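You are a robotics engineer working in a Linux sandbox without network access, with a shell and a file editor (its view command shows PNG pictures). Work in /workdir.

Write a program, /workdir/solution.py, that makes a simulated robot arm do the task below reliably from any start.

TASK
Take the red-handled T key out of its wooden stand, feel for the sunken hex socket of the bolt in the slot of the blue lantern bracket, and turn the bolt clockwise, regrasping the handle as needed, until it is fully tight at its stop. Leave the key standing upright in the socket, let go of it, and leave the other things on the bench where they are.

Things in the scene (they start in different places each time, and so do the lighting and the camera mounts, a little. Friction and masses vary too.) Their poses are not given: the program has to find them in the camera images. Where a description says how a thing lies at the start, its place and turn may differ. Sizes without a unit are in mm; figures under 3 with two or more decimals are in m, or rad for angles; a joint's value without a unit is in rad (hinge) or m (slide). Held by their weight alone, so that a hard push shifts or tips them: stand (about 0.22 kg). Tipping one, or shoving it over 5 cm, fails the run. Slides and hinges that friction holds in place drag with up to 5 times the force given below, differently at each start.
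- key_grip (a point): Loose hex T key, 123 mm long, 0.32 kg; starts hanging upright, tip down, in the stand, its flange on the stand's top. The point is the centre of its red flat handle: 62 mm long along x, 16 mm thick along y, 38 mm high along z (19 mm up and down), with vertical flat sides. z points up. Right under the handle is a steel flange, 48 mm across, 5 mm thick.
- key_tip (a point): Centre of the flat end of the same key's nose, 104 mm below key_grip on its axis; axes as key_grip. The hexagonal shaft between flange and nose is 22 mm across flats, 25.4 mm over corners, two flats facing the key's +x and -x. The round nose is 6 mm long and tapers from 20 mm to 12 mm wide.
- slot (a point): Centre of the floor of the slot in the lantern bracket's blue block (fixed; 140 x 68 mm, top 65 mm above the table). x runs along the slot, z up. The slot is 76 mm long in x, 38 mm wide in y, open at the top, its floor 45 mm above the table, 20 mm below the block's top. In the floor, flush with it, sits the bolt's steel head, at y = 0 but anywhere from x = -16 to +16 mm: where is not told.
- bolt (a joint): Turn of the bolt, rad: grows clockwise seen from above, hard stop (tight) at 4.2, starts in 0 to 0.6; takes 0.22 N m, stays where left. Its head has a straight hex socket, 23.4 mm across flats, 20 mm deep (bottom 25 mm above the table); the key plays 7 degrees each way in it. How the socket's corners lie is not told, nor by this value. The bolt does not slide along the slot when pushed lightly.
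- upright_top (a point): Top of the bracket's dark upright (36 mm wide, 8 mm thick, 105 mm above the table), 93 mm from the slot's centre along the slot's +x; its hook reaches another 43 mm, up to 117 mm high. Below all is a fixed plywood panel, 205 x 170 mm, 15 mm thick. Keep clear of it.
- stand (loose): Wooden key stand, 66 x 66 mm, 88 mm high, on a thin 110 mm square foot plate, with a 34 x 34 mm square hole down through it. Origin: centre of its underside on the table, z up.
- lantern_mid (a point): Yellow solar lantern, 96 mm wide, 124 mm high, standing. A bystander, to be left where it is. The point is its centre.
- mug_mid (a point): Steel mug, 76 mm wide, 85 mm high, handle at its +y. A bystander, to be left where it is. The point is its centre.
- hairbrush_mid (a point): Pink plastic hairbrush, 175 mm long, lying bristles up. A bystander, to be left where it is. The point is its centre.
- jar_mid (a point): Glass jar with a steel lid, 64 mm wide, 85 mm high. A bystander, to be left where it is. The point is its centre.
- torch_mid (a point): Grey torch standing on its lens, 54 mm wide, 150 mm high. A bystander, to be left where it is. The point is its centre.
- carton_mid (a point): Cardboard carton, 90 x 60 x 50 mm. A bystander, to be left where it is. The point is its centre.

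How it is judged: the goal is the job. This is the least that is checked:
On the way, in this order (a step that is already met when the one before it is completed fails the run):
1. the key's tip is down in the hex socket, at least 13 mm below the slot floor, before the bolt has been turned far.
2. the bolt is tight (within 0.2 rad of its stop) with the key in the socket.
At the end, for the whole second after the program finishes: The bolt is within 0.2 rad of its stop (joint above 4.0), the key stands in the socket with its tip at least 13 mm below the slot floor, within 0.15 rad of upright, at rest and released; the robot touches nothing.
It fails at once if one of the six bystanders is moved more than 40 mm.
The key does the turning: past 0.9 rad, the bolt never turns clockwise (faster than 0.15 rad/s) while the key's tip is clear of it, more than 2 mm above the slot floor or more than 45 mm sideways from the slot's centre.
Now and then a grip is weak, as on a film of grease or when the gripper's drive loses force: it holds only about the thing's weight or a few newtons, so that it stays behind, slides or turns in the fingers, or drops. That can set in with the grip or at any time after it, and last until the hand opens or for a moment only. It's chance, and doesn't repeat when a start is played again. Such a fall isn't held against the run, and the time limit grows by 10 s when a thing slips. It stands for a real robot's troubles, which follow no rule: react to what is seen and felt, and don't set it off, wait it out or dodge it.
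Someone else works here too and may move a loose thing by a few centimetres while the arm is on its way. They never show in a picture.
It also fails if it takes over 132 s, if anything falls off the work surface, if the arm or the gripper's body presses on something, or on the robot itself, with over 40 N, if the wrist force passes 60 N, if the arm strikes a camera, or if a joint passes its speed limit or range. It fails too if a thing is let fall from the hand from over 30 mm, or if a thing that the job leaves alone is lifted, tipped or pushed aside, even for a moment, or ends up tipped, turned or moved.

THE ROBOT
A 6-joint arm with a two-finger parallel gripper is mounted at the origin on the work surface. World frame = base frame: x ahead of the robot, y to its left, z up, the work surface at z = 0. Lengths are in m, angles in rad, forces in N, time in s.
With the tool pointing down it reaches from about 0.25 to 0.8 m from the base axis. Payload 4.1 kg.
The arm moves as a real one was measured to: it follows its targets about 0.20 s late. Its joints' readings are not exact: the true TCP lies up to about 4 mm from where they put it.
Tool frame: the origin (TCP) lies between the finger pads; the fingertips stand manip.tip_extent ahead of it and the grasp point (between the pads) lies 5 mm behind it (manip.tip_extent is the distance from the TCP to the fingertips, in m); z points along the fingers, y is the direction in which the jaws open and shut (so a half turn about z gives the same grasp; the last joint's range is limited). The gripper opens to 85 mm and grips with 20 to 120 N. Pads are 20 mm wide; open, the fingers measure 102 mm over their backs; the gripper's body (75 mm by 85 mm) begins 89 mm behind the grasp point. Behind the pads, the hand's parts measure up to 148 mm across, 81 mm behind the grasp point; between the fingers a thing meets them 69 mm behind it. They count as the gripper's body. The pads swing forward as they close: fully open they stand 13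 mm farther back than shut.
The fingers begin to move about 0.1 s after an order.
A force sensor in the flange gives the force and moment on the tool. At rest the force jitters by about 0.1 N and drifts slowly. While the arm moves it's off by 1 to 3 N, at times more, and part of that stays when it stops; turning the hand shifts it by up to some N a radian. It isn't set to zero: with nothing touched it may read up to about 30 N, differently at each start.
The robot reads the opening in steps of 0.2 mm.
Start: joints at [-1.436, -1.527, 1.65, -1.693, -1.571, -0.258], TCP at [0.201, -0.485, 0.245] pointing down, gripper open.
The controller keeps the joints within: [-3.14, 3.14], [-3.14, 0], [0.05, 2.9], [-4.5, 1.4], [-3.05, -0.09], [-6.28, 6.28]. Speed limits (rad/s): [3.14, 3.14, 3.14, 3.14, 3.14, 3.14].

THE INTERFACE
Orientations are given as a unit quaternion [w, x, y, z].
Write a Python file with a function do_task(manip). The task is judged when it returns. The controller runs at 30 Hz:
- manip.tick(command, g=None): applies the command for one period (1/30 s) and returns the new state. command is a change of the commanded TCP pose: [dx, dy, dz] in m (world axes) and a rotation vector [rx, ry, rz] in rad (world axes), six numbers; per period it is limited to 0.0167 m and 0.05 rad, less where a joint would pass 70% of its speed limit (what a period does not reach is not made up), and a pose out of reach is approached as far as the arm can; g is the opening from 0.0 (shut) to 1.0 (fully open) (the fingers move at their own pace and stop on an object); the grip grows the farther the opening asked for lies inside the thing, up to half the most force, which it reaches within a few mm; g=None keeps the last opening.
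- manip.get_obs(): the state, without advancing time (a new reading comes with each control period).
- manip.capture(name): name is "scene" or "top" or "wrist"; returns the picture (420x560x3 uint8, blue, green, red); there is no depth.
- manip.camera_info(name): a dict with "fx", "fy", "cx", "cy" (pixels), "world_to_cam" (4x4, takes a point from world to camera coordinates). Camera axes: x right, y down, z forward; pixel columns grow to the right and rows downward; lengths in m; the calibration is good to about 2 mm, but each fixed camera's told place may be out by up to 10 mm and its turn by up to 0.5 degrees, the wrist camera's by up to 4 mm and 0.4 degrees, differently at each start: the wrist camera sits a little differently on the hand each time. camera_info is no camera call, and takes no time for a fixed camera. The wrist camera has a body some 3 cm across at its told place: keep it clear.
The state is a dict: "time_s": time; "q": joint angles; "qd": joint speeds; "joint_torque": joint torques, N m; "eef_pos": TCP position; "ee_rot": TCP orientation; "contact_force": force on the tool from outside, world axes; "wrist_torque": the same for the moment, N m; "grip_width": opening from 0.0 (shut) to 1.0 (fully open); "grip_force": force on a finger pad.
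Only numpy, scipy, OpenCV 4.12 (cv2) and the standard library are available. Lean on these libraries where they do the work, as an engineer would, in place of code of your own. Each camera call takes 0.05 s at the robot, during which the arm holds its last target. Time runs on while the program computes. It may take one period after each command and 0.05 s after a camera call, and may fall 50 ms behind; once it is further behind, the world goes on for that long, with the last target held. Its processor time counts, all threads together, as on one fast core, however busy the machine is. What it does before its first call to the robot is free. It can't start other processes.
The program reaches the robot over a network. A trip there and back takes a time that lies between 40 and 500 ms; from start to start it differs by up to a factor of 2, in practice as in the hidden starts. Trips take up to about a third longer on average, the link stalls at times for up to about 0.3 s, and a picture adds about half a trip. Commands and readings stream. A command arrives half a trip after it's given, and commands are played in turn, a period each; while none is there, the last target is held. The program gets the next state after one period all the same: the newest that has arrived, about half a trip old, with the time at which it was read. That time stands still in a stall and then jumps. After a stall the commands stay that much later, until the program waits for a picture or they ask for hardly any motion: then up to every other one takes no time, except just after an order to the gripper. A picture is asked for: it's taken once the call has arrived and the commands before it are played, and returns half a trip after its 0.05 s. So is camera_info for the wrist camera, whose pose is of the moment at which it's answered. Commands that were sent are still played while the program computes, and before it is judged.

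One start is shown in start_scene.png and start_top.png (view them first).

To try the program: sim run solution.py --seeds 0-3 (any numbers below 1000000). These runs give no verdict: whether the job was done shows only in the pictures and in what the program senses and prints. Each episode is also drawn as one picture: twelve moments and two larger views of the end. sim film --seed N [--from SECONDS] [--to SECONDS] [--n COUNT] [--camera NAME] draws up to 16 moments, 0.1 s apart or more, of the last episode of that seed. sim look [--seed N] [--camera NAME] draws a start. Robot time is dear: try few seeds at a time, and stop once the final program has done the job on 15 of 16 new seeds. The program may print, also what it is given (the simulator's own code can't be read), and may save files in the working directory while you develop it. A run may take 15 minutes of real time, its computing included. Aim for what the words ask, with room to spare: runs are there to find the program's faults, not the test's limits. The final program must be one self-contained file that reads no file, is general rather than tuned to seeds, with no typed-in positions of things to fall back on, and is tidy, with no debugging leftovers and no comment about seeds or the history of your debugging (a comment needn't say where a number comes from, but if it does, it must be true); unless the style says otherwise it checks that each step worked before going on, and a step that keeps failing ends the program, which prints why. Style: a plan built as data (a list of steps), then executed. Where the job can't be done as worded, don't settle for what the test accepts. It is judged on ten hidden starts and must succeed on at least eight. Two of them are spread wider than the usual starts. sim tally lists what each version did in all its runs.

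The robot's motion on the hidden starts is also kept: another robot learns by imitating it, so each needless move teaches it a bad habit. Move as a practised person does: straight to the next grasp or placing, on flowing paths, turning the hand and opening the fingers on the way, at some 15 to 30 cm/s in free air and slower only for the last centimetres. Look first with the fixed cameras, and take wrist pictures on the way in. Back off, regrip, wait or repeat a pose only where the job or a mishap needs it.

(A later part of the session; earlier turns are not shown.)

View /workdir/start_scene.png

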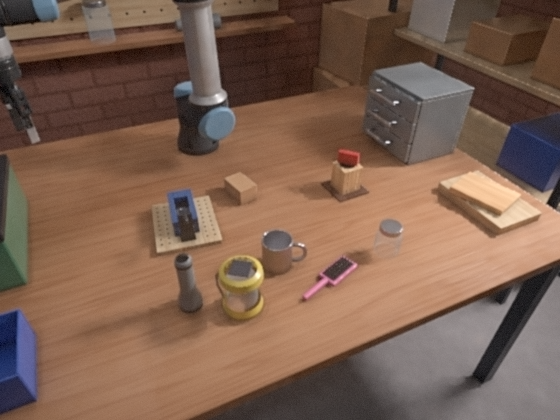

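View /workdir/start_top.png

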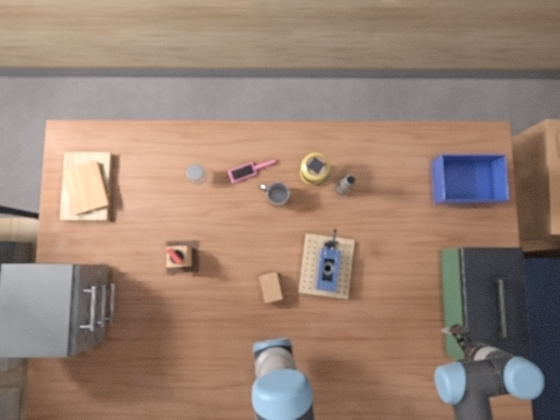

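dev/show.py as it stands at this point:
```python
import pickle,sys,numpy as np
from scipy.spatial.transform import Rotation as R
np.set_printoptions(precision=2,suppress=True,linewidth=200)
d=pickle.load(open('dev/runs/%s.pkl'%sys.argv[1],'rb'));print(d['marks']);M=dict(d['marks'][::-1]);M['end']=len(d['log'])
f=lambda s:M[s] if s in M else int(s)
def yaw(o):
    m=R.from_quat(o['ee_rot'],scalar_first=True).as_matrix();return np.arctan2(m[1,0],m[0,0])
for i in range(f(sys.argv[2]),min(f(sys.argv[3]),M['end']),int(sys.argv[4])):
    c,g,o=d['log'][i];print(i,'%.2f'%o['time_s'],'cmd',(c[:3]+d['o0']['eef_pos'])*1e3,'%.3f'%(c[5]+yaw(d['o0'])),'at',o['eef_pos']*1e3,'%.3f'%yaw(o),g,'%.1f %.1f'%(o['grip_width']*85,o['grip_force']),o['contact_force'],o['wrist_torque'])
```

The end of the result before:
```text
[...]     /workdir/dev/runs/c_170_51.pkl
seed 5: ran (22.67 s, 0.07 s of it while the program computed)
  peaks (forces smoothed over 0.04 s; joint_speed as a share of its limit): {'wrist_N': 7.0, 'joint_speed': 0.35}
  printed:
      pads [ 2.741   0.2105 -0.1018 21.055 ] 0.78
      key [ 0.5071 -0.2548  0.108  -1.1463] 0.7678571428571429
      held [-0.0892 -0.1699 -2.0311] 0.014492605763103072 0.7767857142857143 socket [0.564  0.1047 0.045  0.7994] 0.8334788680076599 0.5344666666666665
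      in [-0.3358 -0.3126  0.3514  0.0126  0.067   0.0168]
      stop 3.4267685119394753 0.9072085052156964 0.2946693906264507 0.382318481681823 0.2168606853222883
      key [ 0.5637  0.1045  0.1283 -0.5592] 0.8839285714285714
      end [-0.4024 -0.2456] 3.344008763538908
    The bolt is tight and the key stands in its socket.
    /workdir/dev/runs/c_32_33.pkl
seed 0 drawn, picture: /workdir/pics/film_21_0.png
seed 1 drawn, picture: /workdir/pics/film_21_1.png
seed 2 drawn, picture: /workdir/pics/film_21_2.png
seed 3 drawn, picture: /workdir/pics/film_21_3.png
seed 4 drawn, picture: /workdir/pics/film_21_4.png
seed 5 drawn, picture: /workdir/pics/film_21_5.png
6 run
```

```bash
cd /workdir; python3 dev/show.py c_32_33 tighten end 3 | cut -c1-190; python3 dev/show.py c_76_240 grasp aim 6;  python3 dev/show.py c_6_206 grasp 215 3
```

View /workdir/pics/film_21_5.png

```text
[('survey', 0), ('reach', 0), ('sight_key', 64), ('grasp', 70), ('carry', 121), ('sight_socket', 218), ('aim', 224), ('insert', 267), ('tighten', 400), ('let_go', 517), ('withdraw', 534), ('
400 15.46 cmd [564.27 104.9  133.57] -0.251 at [564.05 104.93 135.31] -0.248 0.0 12.8 61.5 [  0.93 -19.16  -6.14] [-1.28 -0.07  0.23]
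403 15.55 cmd [564.27 104.9  133.57] -0.276 at [564.05 104.94 134.91] -0.248 0.0 12.8 61.6 [  1.12 -19.08  -6.22] [-1.28 -0.08  0.23]
406 15.62 cmd [564.28 104.89 133.57] -0.326 at [564.04 104.94 134.68] -0.248 0.0 12.8 61.6 [  1.04 -18.52  -6.67] [-1.29 -0.08  0.23]
409 15.69 cmd [564.28 104.88 133.57] -0.401 at [564.06 104.92 134.44] -0.248 0.0 12.8 61.6 [  1.35 -19.03  -5.95] [-1.29 -0.08  0.23]
412 15.88 cmd [564.3  104.87 133.57] -0.501 at [564.04 104.9  133.75] -0.248 0.0 12.8 61.6 [  1.19 -18.96  -6.07] [-1.26 -0.08  0.21]
415 15.97 cmd [564.31 104.85 133.57] -0.611 at [564.04 104.93 133.47] -0.253 0.0 12.8 61.6 [  1.2  -19.43  -5.84] [-1.28 -0.1   0.22]
418 16.07 cmd [564.32 104.83 133.57] -0.721 at [564.03 104.91 133.33] -0.273 0.0 12.8 61.5 [  1.14 -19.24  -6.07] [-1.29 -0.05  0.21]
421 16.15 cmd [564.32 104.81 133.57] -0.831 at [564.01 104.92 133.27] -0.301 0.0 12.8 61.6 [  0.9  -20.11  -5.79] [-1.35  0.07  0.19]
424 16.24 cmd [564.33 104.79 133.57] -0.941 at [563.96 104.91 133.22] -0.353 0.0 12.8 61.6 [  1.22 -19.64  -7.09] [-1.41  0.23  0.11]
427 16.33 cmd [564.33 104.77 133.57] -1.051 at [563.91 104.89 133.17] -0.425 0.0 12.8 61.7 [  0.45 -19.46  -5.91] [-1.41  0.33  0.28]
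430 16.47 cmd [564.33 104.75 133.57] -1.161 at [563.93 104.87 133.19] -0.553 0.0 12.8 62.8 [  1.78 -18.63  -5.54] [-1.39  0.33  0.81]
433 16.57 cmd [564.33 104.73 133.57] -1.271 at [563.95 104.91 133.2 ] -0.668 0.0 12.8 62.8 [  1.67 -17.49  -7.33] [-1.29  0.34  0.73]
436 16.67 cmd [564.32 104.7  133.57] -1.381 at [563.94 104.88 133.18] -0.768 0.0 12.8 62.8 [  0.84 -17.67  -6.09] [-1.24  0.34  0.68]
439 16.77 cmd [564.31 104.68 133.57] -1.491 at [563.96 104.9  133.19] -0.886 0.0 12.8 62.8 [  0.49 -17.72  -5.77] [-1.23  0.3   0.58]
442 16.88 cmd [564.3  104.67 133.57] -1.601 at [563.96 104.9  133.19] -0.996 0.0 12.8 62.7 [  1.7  -17.38  -6.23] [-1.14  0.24  0.5 ]
445 16.98 cmd [564.29 104.65 133.57] -1.711 at [563.99 104.91 133.2 ] -1.106 0.0 12.8 62.8 [  3.09 -16.97  -5.41] [-1.08  0.18  0.42]
448 17.06 cmd [564.28 104.63 133.57] -1.821 at [563.98 104.88 133.18] -1.197 0.0 12.8 62.8 [  3.09 -16.96  -6.14] [-1.08  0.17  0.38]
451 17.13 cmd [564.26 104.62 133.57] -1.931 at [563.97 104.89 133.17] -1.280 0.0 12.8 62.8 [  3.33 -17.07  -5.8 ] [-1.02  0.08  0.32]
454 17.27 cmd [564.25 104.6  133.57] -2.041 at [564.   104.82 133.2 ] -1.436 0.0 12.8 62.8 [  4.24 -16.88  -5.47] [-0.98  0.02  0.25]
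457 17.36 cmd [564.23 104.59 133.57] -2.151 at [563.99 104.87 133.18] -1.527 0.0 12.8 62.8 [  4.   -16.52  -5.61] [-0.94 -0.06  0.23]
460 17.47 cmd [564.21 104.58 133.57] -2.261 at [564.01 104.82 133.19] -1.646 0.0 12.8 62.7 [  4.66 -16.67  -7.43] [-0.95 -0.11  0.17]
463 17.56 cmd [564.19 104.58 133.57] -2.371 at [564.   104.81 133.17] -1.747 0.0 12.8 62.7 [  4.85 -17.31  -6.02] [-0.96 -0.2   0.14]
466 17.65 cmd [564.17 104.57 133.57] -2.481 at [563.99 104.79 133.19] -1.848 0.0 12.8 62.7 [  4.6  -17.09  -7.46] [-0.94 -0.25  0.14]
469 17.77 cmd [564.15 104.57 133.57] -2.591 at [563.97 104.77 133.18] -1.986 0.0 12.8 62.7 [  6.41 -16.47  -8.51] [-0.95 -0.31  0.13]
472 17.85 cmd [564.13 104.57 133.57] -2.701 at [563.99 104.75 133.2 ] -2.068 0.0 12.8 62.7 [  6.16 -18.1   -7.66] [-0.96 -0.37  0.15]
475 17.94 cmd [564.11 104.57 133.57] -2.811 at [564.01 104.73 133.23] -2.169 0.0 12.8 62.7 [  7.01 -17.91  -7.79] [-0.95 -0.43  0.16]
478 18.04 cmd [564.09 104.57 133.57] -2.921 at [564.   104.71 133.2 ] -2.279 0.0 12.8 62.7 [  7.73 -17.34  -6.35] [-1.01 -0.47  0.18]
481 18.17 cmd [564.07 104.58 133.57] -3.031 at [563.95 104.69 133.17] -2.416 0.0 12.8 62.7 [  7.33 -18.26  -6.82] [-1.   -0.53  0.25]
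484 18.24 cmd [564.05 104.59 133.57] -3.141 at [563.96 104.68 133.2 ] -2.499 0.0 12.8 62.7 [  7.55 -17.97  -7.37] [-1.04 -0.61  0.27]
487 18.34 cmd [564.03 104.6  133.57] -3.251 at [563.96 104.68 133.21] -2.609 0.0 12.8 62.7 [  7.7  -18.15  -6.97] [-1.06 -0.64  0.33]
490 18.48 cmd [564.01 104.61 133.57] -3.361 at [563.94 104.66 133.22] -2.756 0.0 12.8 62.7 [  9.54 -20.23  -7.7 ] [-1.11 -0.68  0.4 ]
493 18.56 cmd [564.   104.63 133.57] -3.471 at [563.91 104.65 133.19] -2.847 0.0 12.8 62.7 [  9.58 -19.47  -8.06] [-1.15 -0.73  0.45]
496 18.67 cmd [563.98 104.64 133.57] -3.581 at [563.9  104.66 133.21] -2.967 0.0 12.8 62.7 [  8.62 -20.37  -8.47] [-1.18 -0.74  0.53]
499 18.70 cmd [563.97 104.66 133.57] -3.678 at [563.86 104.67 133.17] -3.003 0.0 12.8 62.7 [  9.5  -19.4   -7.68] [-1.19 -0.79  0.58]
502 18.79 cmd [563.97 104.67 133.57] -3.755 at [563.88 104.65 133.19] -3.104 0.0 12.8 62.7 [  9.82 -20.65  -7.72] [-1.25 -0.79  0.63]
505 18.98 cmd [563.96 104.68 133.57] -3.811 at [563.86 104.67 133.21] 2.978 0.0 12.8 62.6 [  8.7  -21.16  -8.16] [-1.3 -0.8  0.8]
508 19.07 cmd [563.96 104.69 133.57] -3.846 at [563.87 104.66 133.23] 2.877 0.0 12.8 62.6 [  8.14 -21.36  -7.42] [-1.36 -0.84  0.87]
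511 19.17 cmd [563.96 104.69 133.57] -3.863 at [563.81 104.68 133.17] 2.768 0.0 12.8 62.6 [  7.62 -22.16  -7.81] [-1.38 -0.82  0.96]
514 19.27 cmd [563.96 104.69 133.57] -3.880 at [563.81 104.65 133.21] 2.667 0.0 12.8 62.6 [  9.16 -22.97  -7.3 ] [-1.45 -0.84  1.06]
517 19.38 cmd [563.96 104.7  133.57] -3.891 at [563.79 104.66 133.21] 2.576 0.6 12.8 62.6 [  8.97 -22.43  -8.  ] [-1.46 -0.85  1.14]
520 19.44 cmd [563.96 104.7  133.57] -3.891 at [563.8  104.66 133.19] 2.530 0.6 12.8 62.6 [  8.25 -23.57  -7.15] [-1.54 -0.84  1.17]
523 19.53 cmd [563.96 104.7  133.57] -3.891 at [563.8  104.65 133.21] 2.482 0.6 12.8 62.6 [  8.5  -23.83  -7.89] [-1.56 -0.85  1.21]
526 19.68 cmd [563.96 104.7  133.57] -3.891 at [563.79 104.66 133.18] 2.437 0.6 12.8 62.5 [  8.22 -22.84  -7.58] [-1.56 -0.84  1.25]
529 19.77 cmd [563.96 104.7  133.57] -3.891 at [563.76 104.68 133.18] 2.415 0.6 12.8 62.5 [  8.63 -23.22  -7.34] [-1.57 -0.83  1.28]
532 19.87 cmd [563.96 104.7  133.57] -3.891 at [563.73 104.7  133.13] 2.402 0.6 21.3 0.0 [  6.76 -22.53  -2.42] [-1.25 -0.44  0.4 ]
535 19.97 cmd [563.96 104.7  133.91] -3.891 at [563.94 104.68 133.53] 2.396 0.6 36.1 0.0 [  6.63 -22.81  -2.9 ] [-1.27 -0.43  0.42]
538 20.06 cmd [563.96 104.7  138.39] -3.891 at [563.92 104.69 133.52] 2.393 0.6 49.7 0.0 [  6.65 -22.92  -3.47] [-1.28 -0.43  0.41]
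541 20.15 cmd [563.96 104.7  151.28] -3.891 at [563.94 104.73 133.57] 2.392 0.6 50.9 0.0 [  6.66 -22.86  -3.02] [-1.26 -0.43  0.41]
544 20.19 cmd [563.96 104.7  168.55] -3.891 at [563.94 104.68 133.54] 2.392 0.6 50.9 0.0 [  6.72 -22.7   -3.05] [-1.27 -0.44  0.4 ]
547 20.29 cmd [563.96 104.7  180.22] -3.891 at [563.95 104.71 133.57] 2.392 0.6 50.9 0.0 [  6.53 -22.71  -3.29] [-1.27 -0.43  0.41]
550 20.48 cmd [563.96 104.7  183.82] -3.891 at [563.86 104.68 134.19] 2.392 0.6 50.9 0.0 [  6.77 -22.45  -3.37] [-1.27 -0.45  0.43]
553 20.56 cmd [563.96 104.7  184.04] -3.891 at [563.81 104.69 137.08] 2.392 0.6 50.9 0.0 [  7.13 -22.86  -3.21] [-1.26 -0.47  0.43]
556 20.65 cmd [563.96 104.7  184.04] -3.891 at [563.81 104.71 144.81] 2.392 0.6 50.9 0.0 [  7.04 -23.59  -4.73] [-1.26 -0.45  0.43]
[('survey', 0), ('reach', 0), ('sight_key', 114), ('grasp', 120), ('carry', 169), ('sight_socket', 271), ('aim', 277), ('insert', 316), ('feel_centre', 395)]
120 5.06 cmd [411.1  343.05 166.91] -1.918 at [411.11 343.   166.98] -1.918 0.6 85.0 0.0 [ 12.42  11.07 -24.56] [ 0.52 -0.23  0.15]
126 5.26 cmd [409.61 342.62 159.76] -1.920 at [411.13 343.03 166.97] -1.918 0.6 85.0 0.0 [ 12.34  10.91 -24.19] [ 0.52 -0.23  0.16]
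132 5.46 cmd [407.73 342.07 139.82] -1.921 at [411.07 343.04 166.66] -1.919 0.6 71.7 0.0 [ 12.19  10.54 -24.16] [ 0.51 -0.24  0.16]
138 5.67 cmd [407.69 342.06 120.86] -1.921 at [409.71 342.66 158.74] -1.920 0.6 50.9 0.0 [ 13.45  11.14 -22.89] [ 0.51 -0.25  0.17]
144 5.85 cmd [407.69 342.06 114.01] -1.921 at [408.3  342.27 142.68] -1.921 0.6 50.9 0.0 [ 12.87  11.12 -24.17] [ 0.53 -0.24  0.16]
150 6.03 cmd [407.69 342.06 113.95] -1.921 at [407.83 342.1  126.66] -1.921 0.0 50.9 0.0 [ 12.46  11.84 -23.82] [ 0.53 -0.22  0.16]
156 6.26 cmd [407.69 342.06 113.95] -1.921 at [407.68 342.03 115.83] -1.921 0.0 50.9 0.0 [ 12.44  10.89 -24.39] [ 0.52 -0.24  0.16]
162 6.46 cmd [407.69 342.06 113.95] -1.921 at [407.71 342.06 114.26] -1.921 0.0 41.4 0.0 [ 12.77  11.2  -24.25] [ 0.53 -0.24  0.16]
168 6.67 cmd [407.69 342.06 113.95] -1.921 at [407.9  342.12 114.32] -1.921 0.0 12.8 61.8 [ 12.64  10.86 -20.72] [ 0.46 -0.2   0.16]
174 6.85 cmd [407.69 342.06 117.11] -1.921 at [407.89 342.15 114.33] -1.921 0.0 12.8 61.9 [ 12.45  11.01 -19.16] [ 0.4  -0.05  0.17]
180 7.07 cmd [407.69 342.06 139.06] -1.921 at [407.89 342.12 114.34] -1.921 0.0 12.8 61.8 [ 12.72  11.39 -20.71] [ 0.48 -0.2   0.17]
186 7.22 cmd [407.69 342.06 177.28] -1.921 at [407.44 341.92 115.1 ] -1.921 0.0 12.8 61.0 [ 12.81  11.72 -28.45] [ 0.55 -0.24  0.16]
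192 7.45 cmd [407.69 342.06 217.28] -1.921 at [407.46 341.94 130.96] -1.921 0.0 12.8 61.0 [ 12.65  11.63 -29.18] [ 0.52 -0.25  0.16]
198 7.67 cmd [407.54 337.92 254.32] -1.912 at [407.88 342.14 166.51] -1.921 0.0 12.8 61.0 [ 11.95  11.69 -29.37] [ 0.55 -0.25  0.17]
204 7.84 cmd [406.46 308.04 272.96] -1.843 at [408.08 342.21 200.54] -1.921 0.0 12.8 61.0 [ 13.12  11.57 -27.74] [ 0.55 -0.24  0.17]
210 8.07 cmd [404.54 254.85 274.95] -1.721 at [407.97 338.7  242.94] -1.913 0.0 12.8 61.0 [ 11.94  13.03 -27.52] [ 0.68 -0.23  0.16]
216 8.27 cmd [402.52 198.89 274.95] -1.592 at [407.12 315.34 266.53] -1.859 0.0 12.8 61.0 [ 12.52  13.19 -27.54] [ 0.73 -0.21  0.16]
222 8.46 cmd [400.5  142.93 274.95] -1.464 at [405.89 270.86 273.59] -1.758 0.0 12.8 61.0 [ 11.12  12.77 -27.31] [ 0.59 -0.2   0.16]
228 8.66 cmd [398.49  86.96 274.95] -1.335 at [404.16 216.4  274.86] -1.634 0.0 12.8 61.0 [ 10.85  11.   -29.32] [ 0.54 -0.14  0.15]
234 8.87 cmd [396.47  31.   274.95] -1.206 at [402.09 158.37 274.96] -1.500 0.0 12.8 61.0 [  9.04  13.9  -29.41] [ 0.54 -0.11  0.15]
240 9.05 cmd [394.45 -24.96 274.94] -1.078 at [400.31 107.22 274.9 ] -1.383 0.0 12.8 61.0 [  7.75  13.15 -27.64] [ 0.52 -0.06  0.15]
246 9.27 cmd [392.6  -76.08 271.48] -0.960 at [398.14  46.78 274.79] -1.243 0.0 12.8 61.0 [  8.93  14.59 -27.76] [ 0.51 -0.04  0.14]
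252 9.44 cmd [ 391.72 -100.54  248.96] -0.904 at [396.42  -2.01 274.76] -1.131 0.0 12.8 61.0 [  6.64  15.55 -26.26] [ 0.47 -0.01  0.14]
258 9.66 cmd [ 391.64 -102.84  212.73] -0.899 at [394.27 -58.89 272.13] -1.000 0.0 12.8 61.0 [  6.7   12.75 -26.59] [0.29 0.03 0.13]
264 9.86 cmd [ 391.64 -102.84  191.76] -0.899 at [392.61 -91.64 255.46] -0.926 0.0 12.8 61.0 [  4.17  13.54 -27.06] [0.24 0.05 0.12]
270 10.03 cmd [ 391.64 -102.84  188.95] -0.899 at [ 392.09 -100.59  229.33] -0.905 0.0 12.8 61.0 [  4.67  15.86 -29.53] [0.36 0.06 0.12]
276 10.22 cmd [ 391.64 -102.84  188.95] -0.899 at [ 391.63 -102.51  201.69] -0.900 0.0 12.8 61.0 [  4.06  14.97 -28.4 ] [0.4  0.04 0.11]
[('survey', 0), ('reach', 0), ('sight_key', 100), ('grasp', 106), ('carry', 163), ('reach', 196), ('sight_key', 229), ('grasp', 235), ('carry', 289), ('sight_socket', 374), ('aim', 380), ('insert', 421), ('tighten', 590), ('let_go', 833), ('withdraw', 854), ('inspect', 873)]
106 5.17 cmd [498.67 176.01 166.94] -1.132 at [498.61 175.94 167.04] -1.132 0.6 85.0 0.0 [ -0.43  -5.17 -20.68] [ 0.15 -0.31  0.08]
109 5.28 cmd [498.35 175.88 165.52] -1.127 at [498.64 175.97 167.01] -1.132 0.6 85.0 0.0 [ -0.57  -5.66 -20.07] [ 0.15 -0.29  0.08]
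112 5.38 cmd [497.2  175.41 159.79] -1.111 at [498.63 176.   167.  ] -1.132 0.6 85.0 0.0 [ -0.46  -5.66 -20.73] [ 0.15 -0.3   0.09]
115 5.52 cmd [495.87 174.88 150.18] -1.092 at [498.68 175.98 166.99] -1.132 0.6 85.0 0.0 [ -0.44  -5.44 -20.18] [ 0.14 -0.31  0.08]
118 5.61 cmd [495.33 174.66 139.87] -1.084 at [498.66 175.99 167.  ] -1.132 0.6 85.0 0.0 [ -0.28  -5.7  -20.62] [ 0.14 -0.3   0.08]
121 5.68 cmd [495.29 174.64 129.86] -1.084 at [498.67 175.99 166.97] -1.132 0.6 85.0 0.0 [ -0.48  -5.79 -20.43] [ 0.15 -0.3   0.08]
124 5.78 cmd [495.29 174.64 120.9 ] -1.084 at [498.64 175.99 166.93] -1.132 0.6 75.3 0.0 [ -0.51  -5.16 -20.17] [ 0.15 -0.32  0.09]
127 5.90 cmd [495.29 174.64 115.52] -1.084 at [498.5  175.85 165.84] -1.128 0.6 58.0 0.0 [ -0.54  -5.31 -20.04] [ 0.14 -0.32  0.07]
130 6.01 cmd [495.29 174.64 114.04] -1.084 at [497.7  175.55 161.51] -1.116 0.6 50.9 0.0 [ -0.6   -5.13 -20.09] [ 0.16 -0.3   0.07]
133 6.11 cmd [495.29 174.64 113.97] -1.084 at [496.71 175.15 154.19] -1.102 0.6 50.9 0.0 [ -0.45  -5.14 -20.24] [ 0.15 -0.29  0.07]
136 6.21 cmd [495.29 174.64 113.97] -1.084 at [495.99 174.86 145.1 ] -1.092 0.0 50.9 0.0 [ -0.65  -5.22 -20.53] [ 0.16 -0.28  0.08]
139 6.31 cmd [495.29 174.64 113.97] -1.084 at [495.63 174.74 135.42] -1.087 0.0 50.9 0.0 [ -0.3   -5.11 -20.95] [ 0.16 -0.28  0.08]
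142 6.40 cmd [495.29 174.64 113.97] -1.084 at [495.43 174.68 127.18] -1.085 0.0 50.9 0.0 [ -1.04  -5.48 -20.84] [ 0.16 -0.29  0.06]
145 6.50 cmd [495.29 174.64 113.97] -1.084 at [495.29 174.63 120.38] -1.084 0.0 50.9 0.0 [ -0.9   -5.87 -21.22] [ 0.16 -0.3   0.08]
148 6.62 cmd [495.29 174.64 113.97] -1.084 at [495.25 174.64 116.21] -1.084 0.0 50.9 0.0 [ -0.9   -5.56 -21.07] [ 0.16 -0.29  0.07]
151 6.67 cmd [495.29 174.64 113.97] -1.084 at [495.25 174.62 115.25] -1.084 0.0 50.9 0.0 [ -0.57  -5.04 -20.93] [ 0.16 -0.31  0.06]
154 6.78 cmd [495.29 174.64 113.97] -1.084 at [495.22 174.63 114.42] -1.084 0.0 42.7 0.0 [ -0.21  -4.95 -20.91] [ 0.16 -0.3   0.08]
157 6.82 cmd [495.29 174.64 113.97] -1.084 at [495.25 174.64 114.29] -1.084 0.0 36.4 0.0 [  0.19  -4.92 -20.55] [ 0.16 -0.29  0.07]
160 6.91 cmd [495.29 174.64 113.97] -1.084 at [495.24 174.63 114.11] -1.084 0.0 22.7 0.0 [ -0.17  -5.05 -20.57] [ 0.16 -0.29  0.07]
163 7.10 cmd [495.29 174.64 113.99] -1.084 at [495.43 174.69 114.32] -1.084 0.0 12.8 62.0 [ -1.41  -5.16 -16.01] [ 0.2  -0.02  0.07]
166 7.20 cmd [495.29 174.64 114.85] -1.084 at [495.47 174.65 114.32] -1.084 0.0 12.8 62.0 [ -0.94  -5.51 -15.96] [ 0.17 -0.08  0.11]
169 7.29 cmd [495.29 174.64 119.12] -1.084 at [495.45 174.69 114.3 ] -1.084 0.0 12.8 62.0 [ -1.17  -5.26 -16.03] [ 0.16 -0.07  0.11]
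172 7.41 cmd [495.29 174.64 129.12] -1.084 at [495.47 174.66 114.32] -1.084 0.0 12.8 62.0 [ -1.33  -4.9  -15.75] [ 0.17 -0.07  0.11]
175 7.51 cmd [495.29 174.64 144.85] -1.084 at [495.47 174.67 114.31] -1.084 0.0 12.8 62.0 [ -1.    -5.23 -16.23] [ 0.17 -0.08  0.1 ]
178 7.62 cmd [495.29 174.64 163.99] -1.084 at [495.46 174.67 114.33] -1.084 0.0 12.8 62.0 [ -0.51  -5.32 -17.27] [ 0.19 -0.21  0.1 ]
181 7.72 cmd [495.29 174.64 183.97] -1.084 at [495.22 174.62 114.41] -1.084 0.0 13.0 59.1 [ -0.03  -5.22 -24.27] [ 0.17 -0.33  0.07]
184 7.81 cmd [495.29 174.64 203.97] -1.084 at [495.01 174.58 115.85] -1.084 0.0 13.1 54.7 [ -0.73  -5.27 -24.48] [ 0.18 -0.36  0.07]
187 7.88 cmd [495.29 174.62 223.96] -1.084 at [494.98 174.61 119.27] -1.084 0.0 13.1 50.2 [ -0.74  -6.04 -24.41] [ 0.2  -0.38  0.07]
190 7.98 cmd [495.39 173.52 243.17] -1.083 at [495.04 174.61 128.08] -1.084 0.0 13.1 40.9 [ -0.84  -5.29 -23.52] [ 0.14 -0.25  0.08]
193 8.08 cmd [495.91 167.89 259.13] -1.077 at [495.2  174.61 141.79] -1.084 0.0 10.9 49.4 [ -1.28  -4.86 -23.  ] [ 0.12 -0.2   0.07]
196 8.16 cmd [496.65 159.85 266.68] -1.070 at [495.55 174.65 154.56] -1.084 1.0 0.5 0.0 [ -0.32  -5.66 -20.74] [ 0.16 -0.32  0.07]
199 8.31 cmd [496.64 159.98 265.82] -1.070 at [495.8  174.68 182.87] -1.084 1.0 0.0 0.0 [ -0.56  -4.49 -21.94] [ 0.17 -0.3   0.07]
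202 8.42 cmd [496.58 160.6  261.61] -1.071 at [495.87 174.64 204.19] -1.084 1.0 0.0 0.0 [  0.49  -5.99 -21.2 ] [ 0.18 -0.3   0.08]
205 8.52 cmd [496.45 162.07 251.72] -1.072 at [495.97 174.2  223.79] -1.083 1.0 0.0 0.0 [ -0.65  -5.81 -20.21] [ 0.17 -0.3   0.07]
208 8.62 cmd [496.23 164.38 236.15] -1.074 at [495.99 172.71 239.64] -1.082 1.0 0.0 0.0 [ -1.    -5.49 -21.77] [ 0.22 -0.29  0.08]
211 8.72 cmd [495.98 167.18 217.24] -1.077 at [496.32 168.05 252.9 ] -1.077 1.0 0.0 0.0 [ -0.01  -5.52 -21.2 ] [ 0.15 -0.3   0.07]
214 8.81 cmd [495.72 170.   198.27] -1.079 at [496.67 163.69 260.63] -1.074 1.0 9.7 0.0 [  0.17  -6.48 -19.71] [ 0.12 -0.28  0.08]
```

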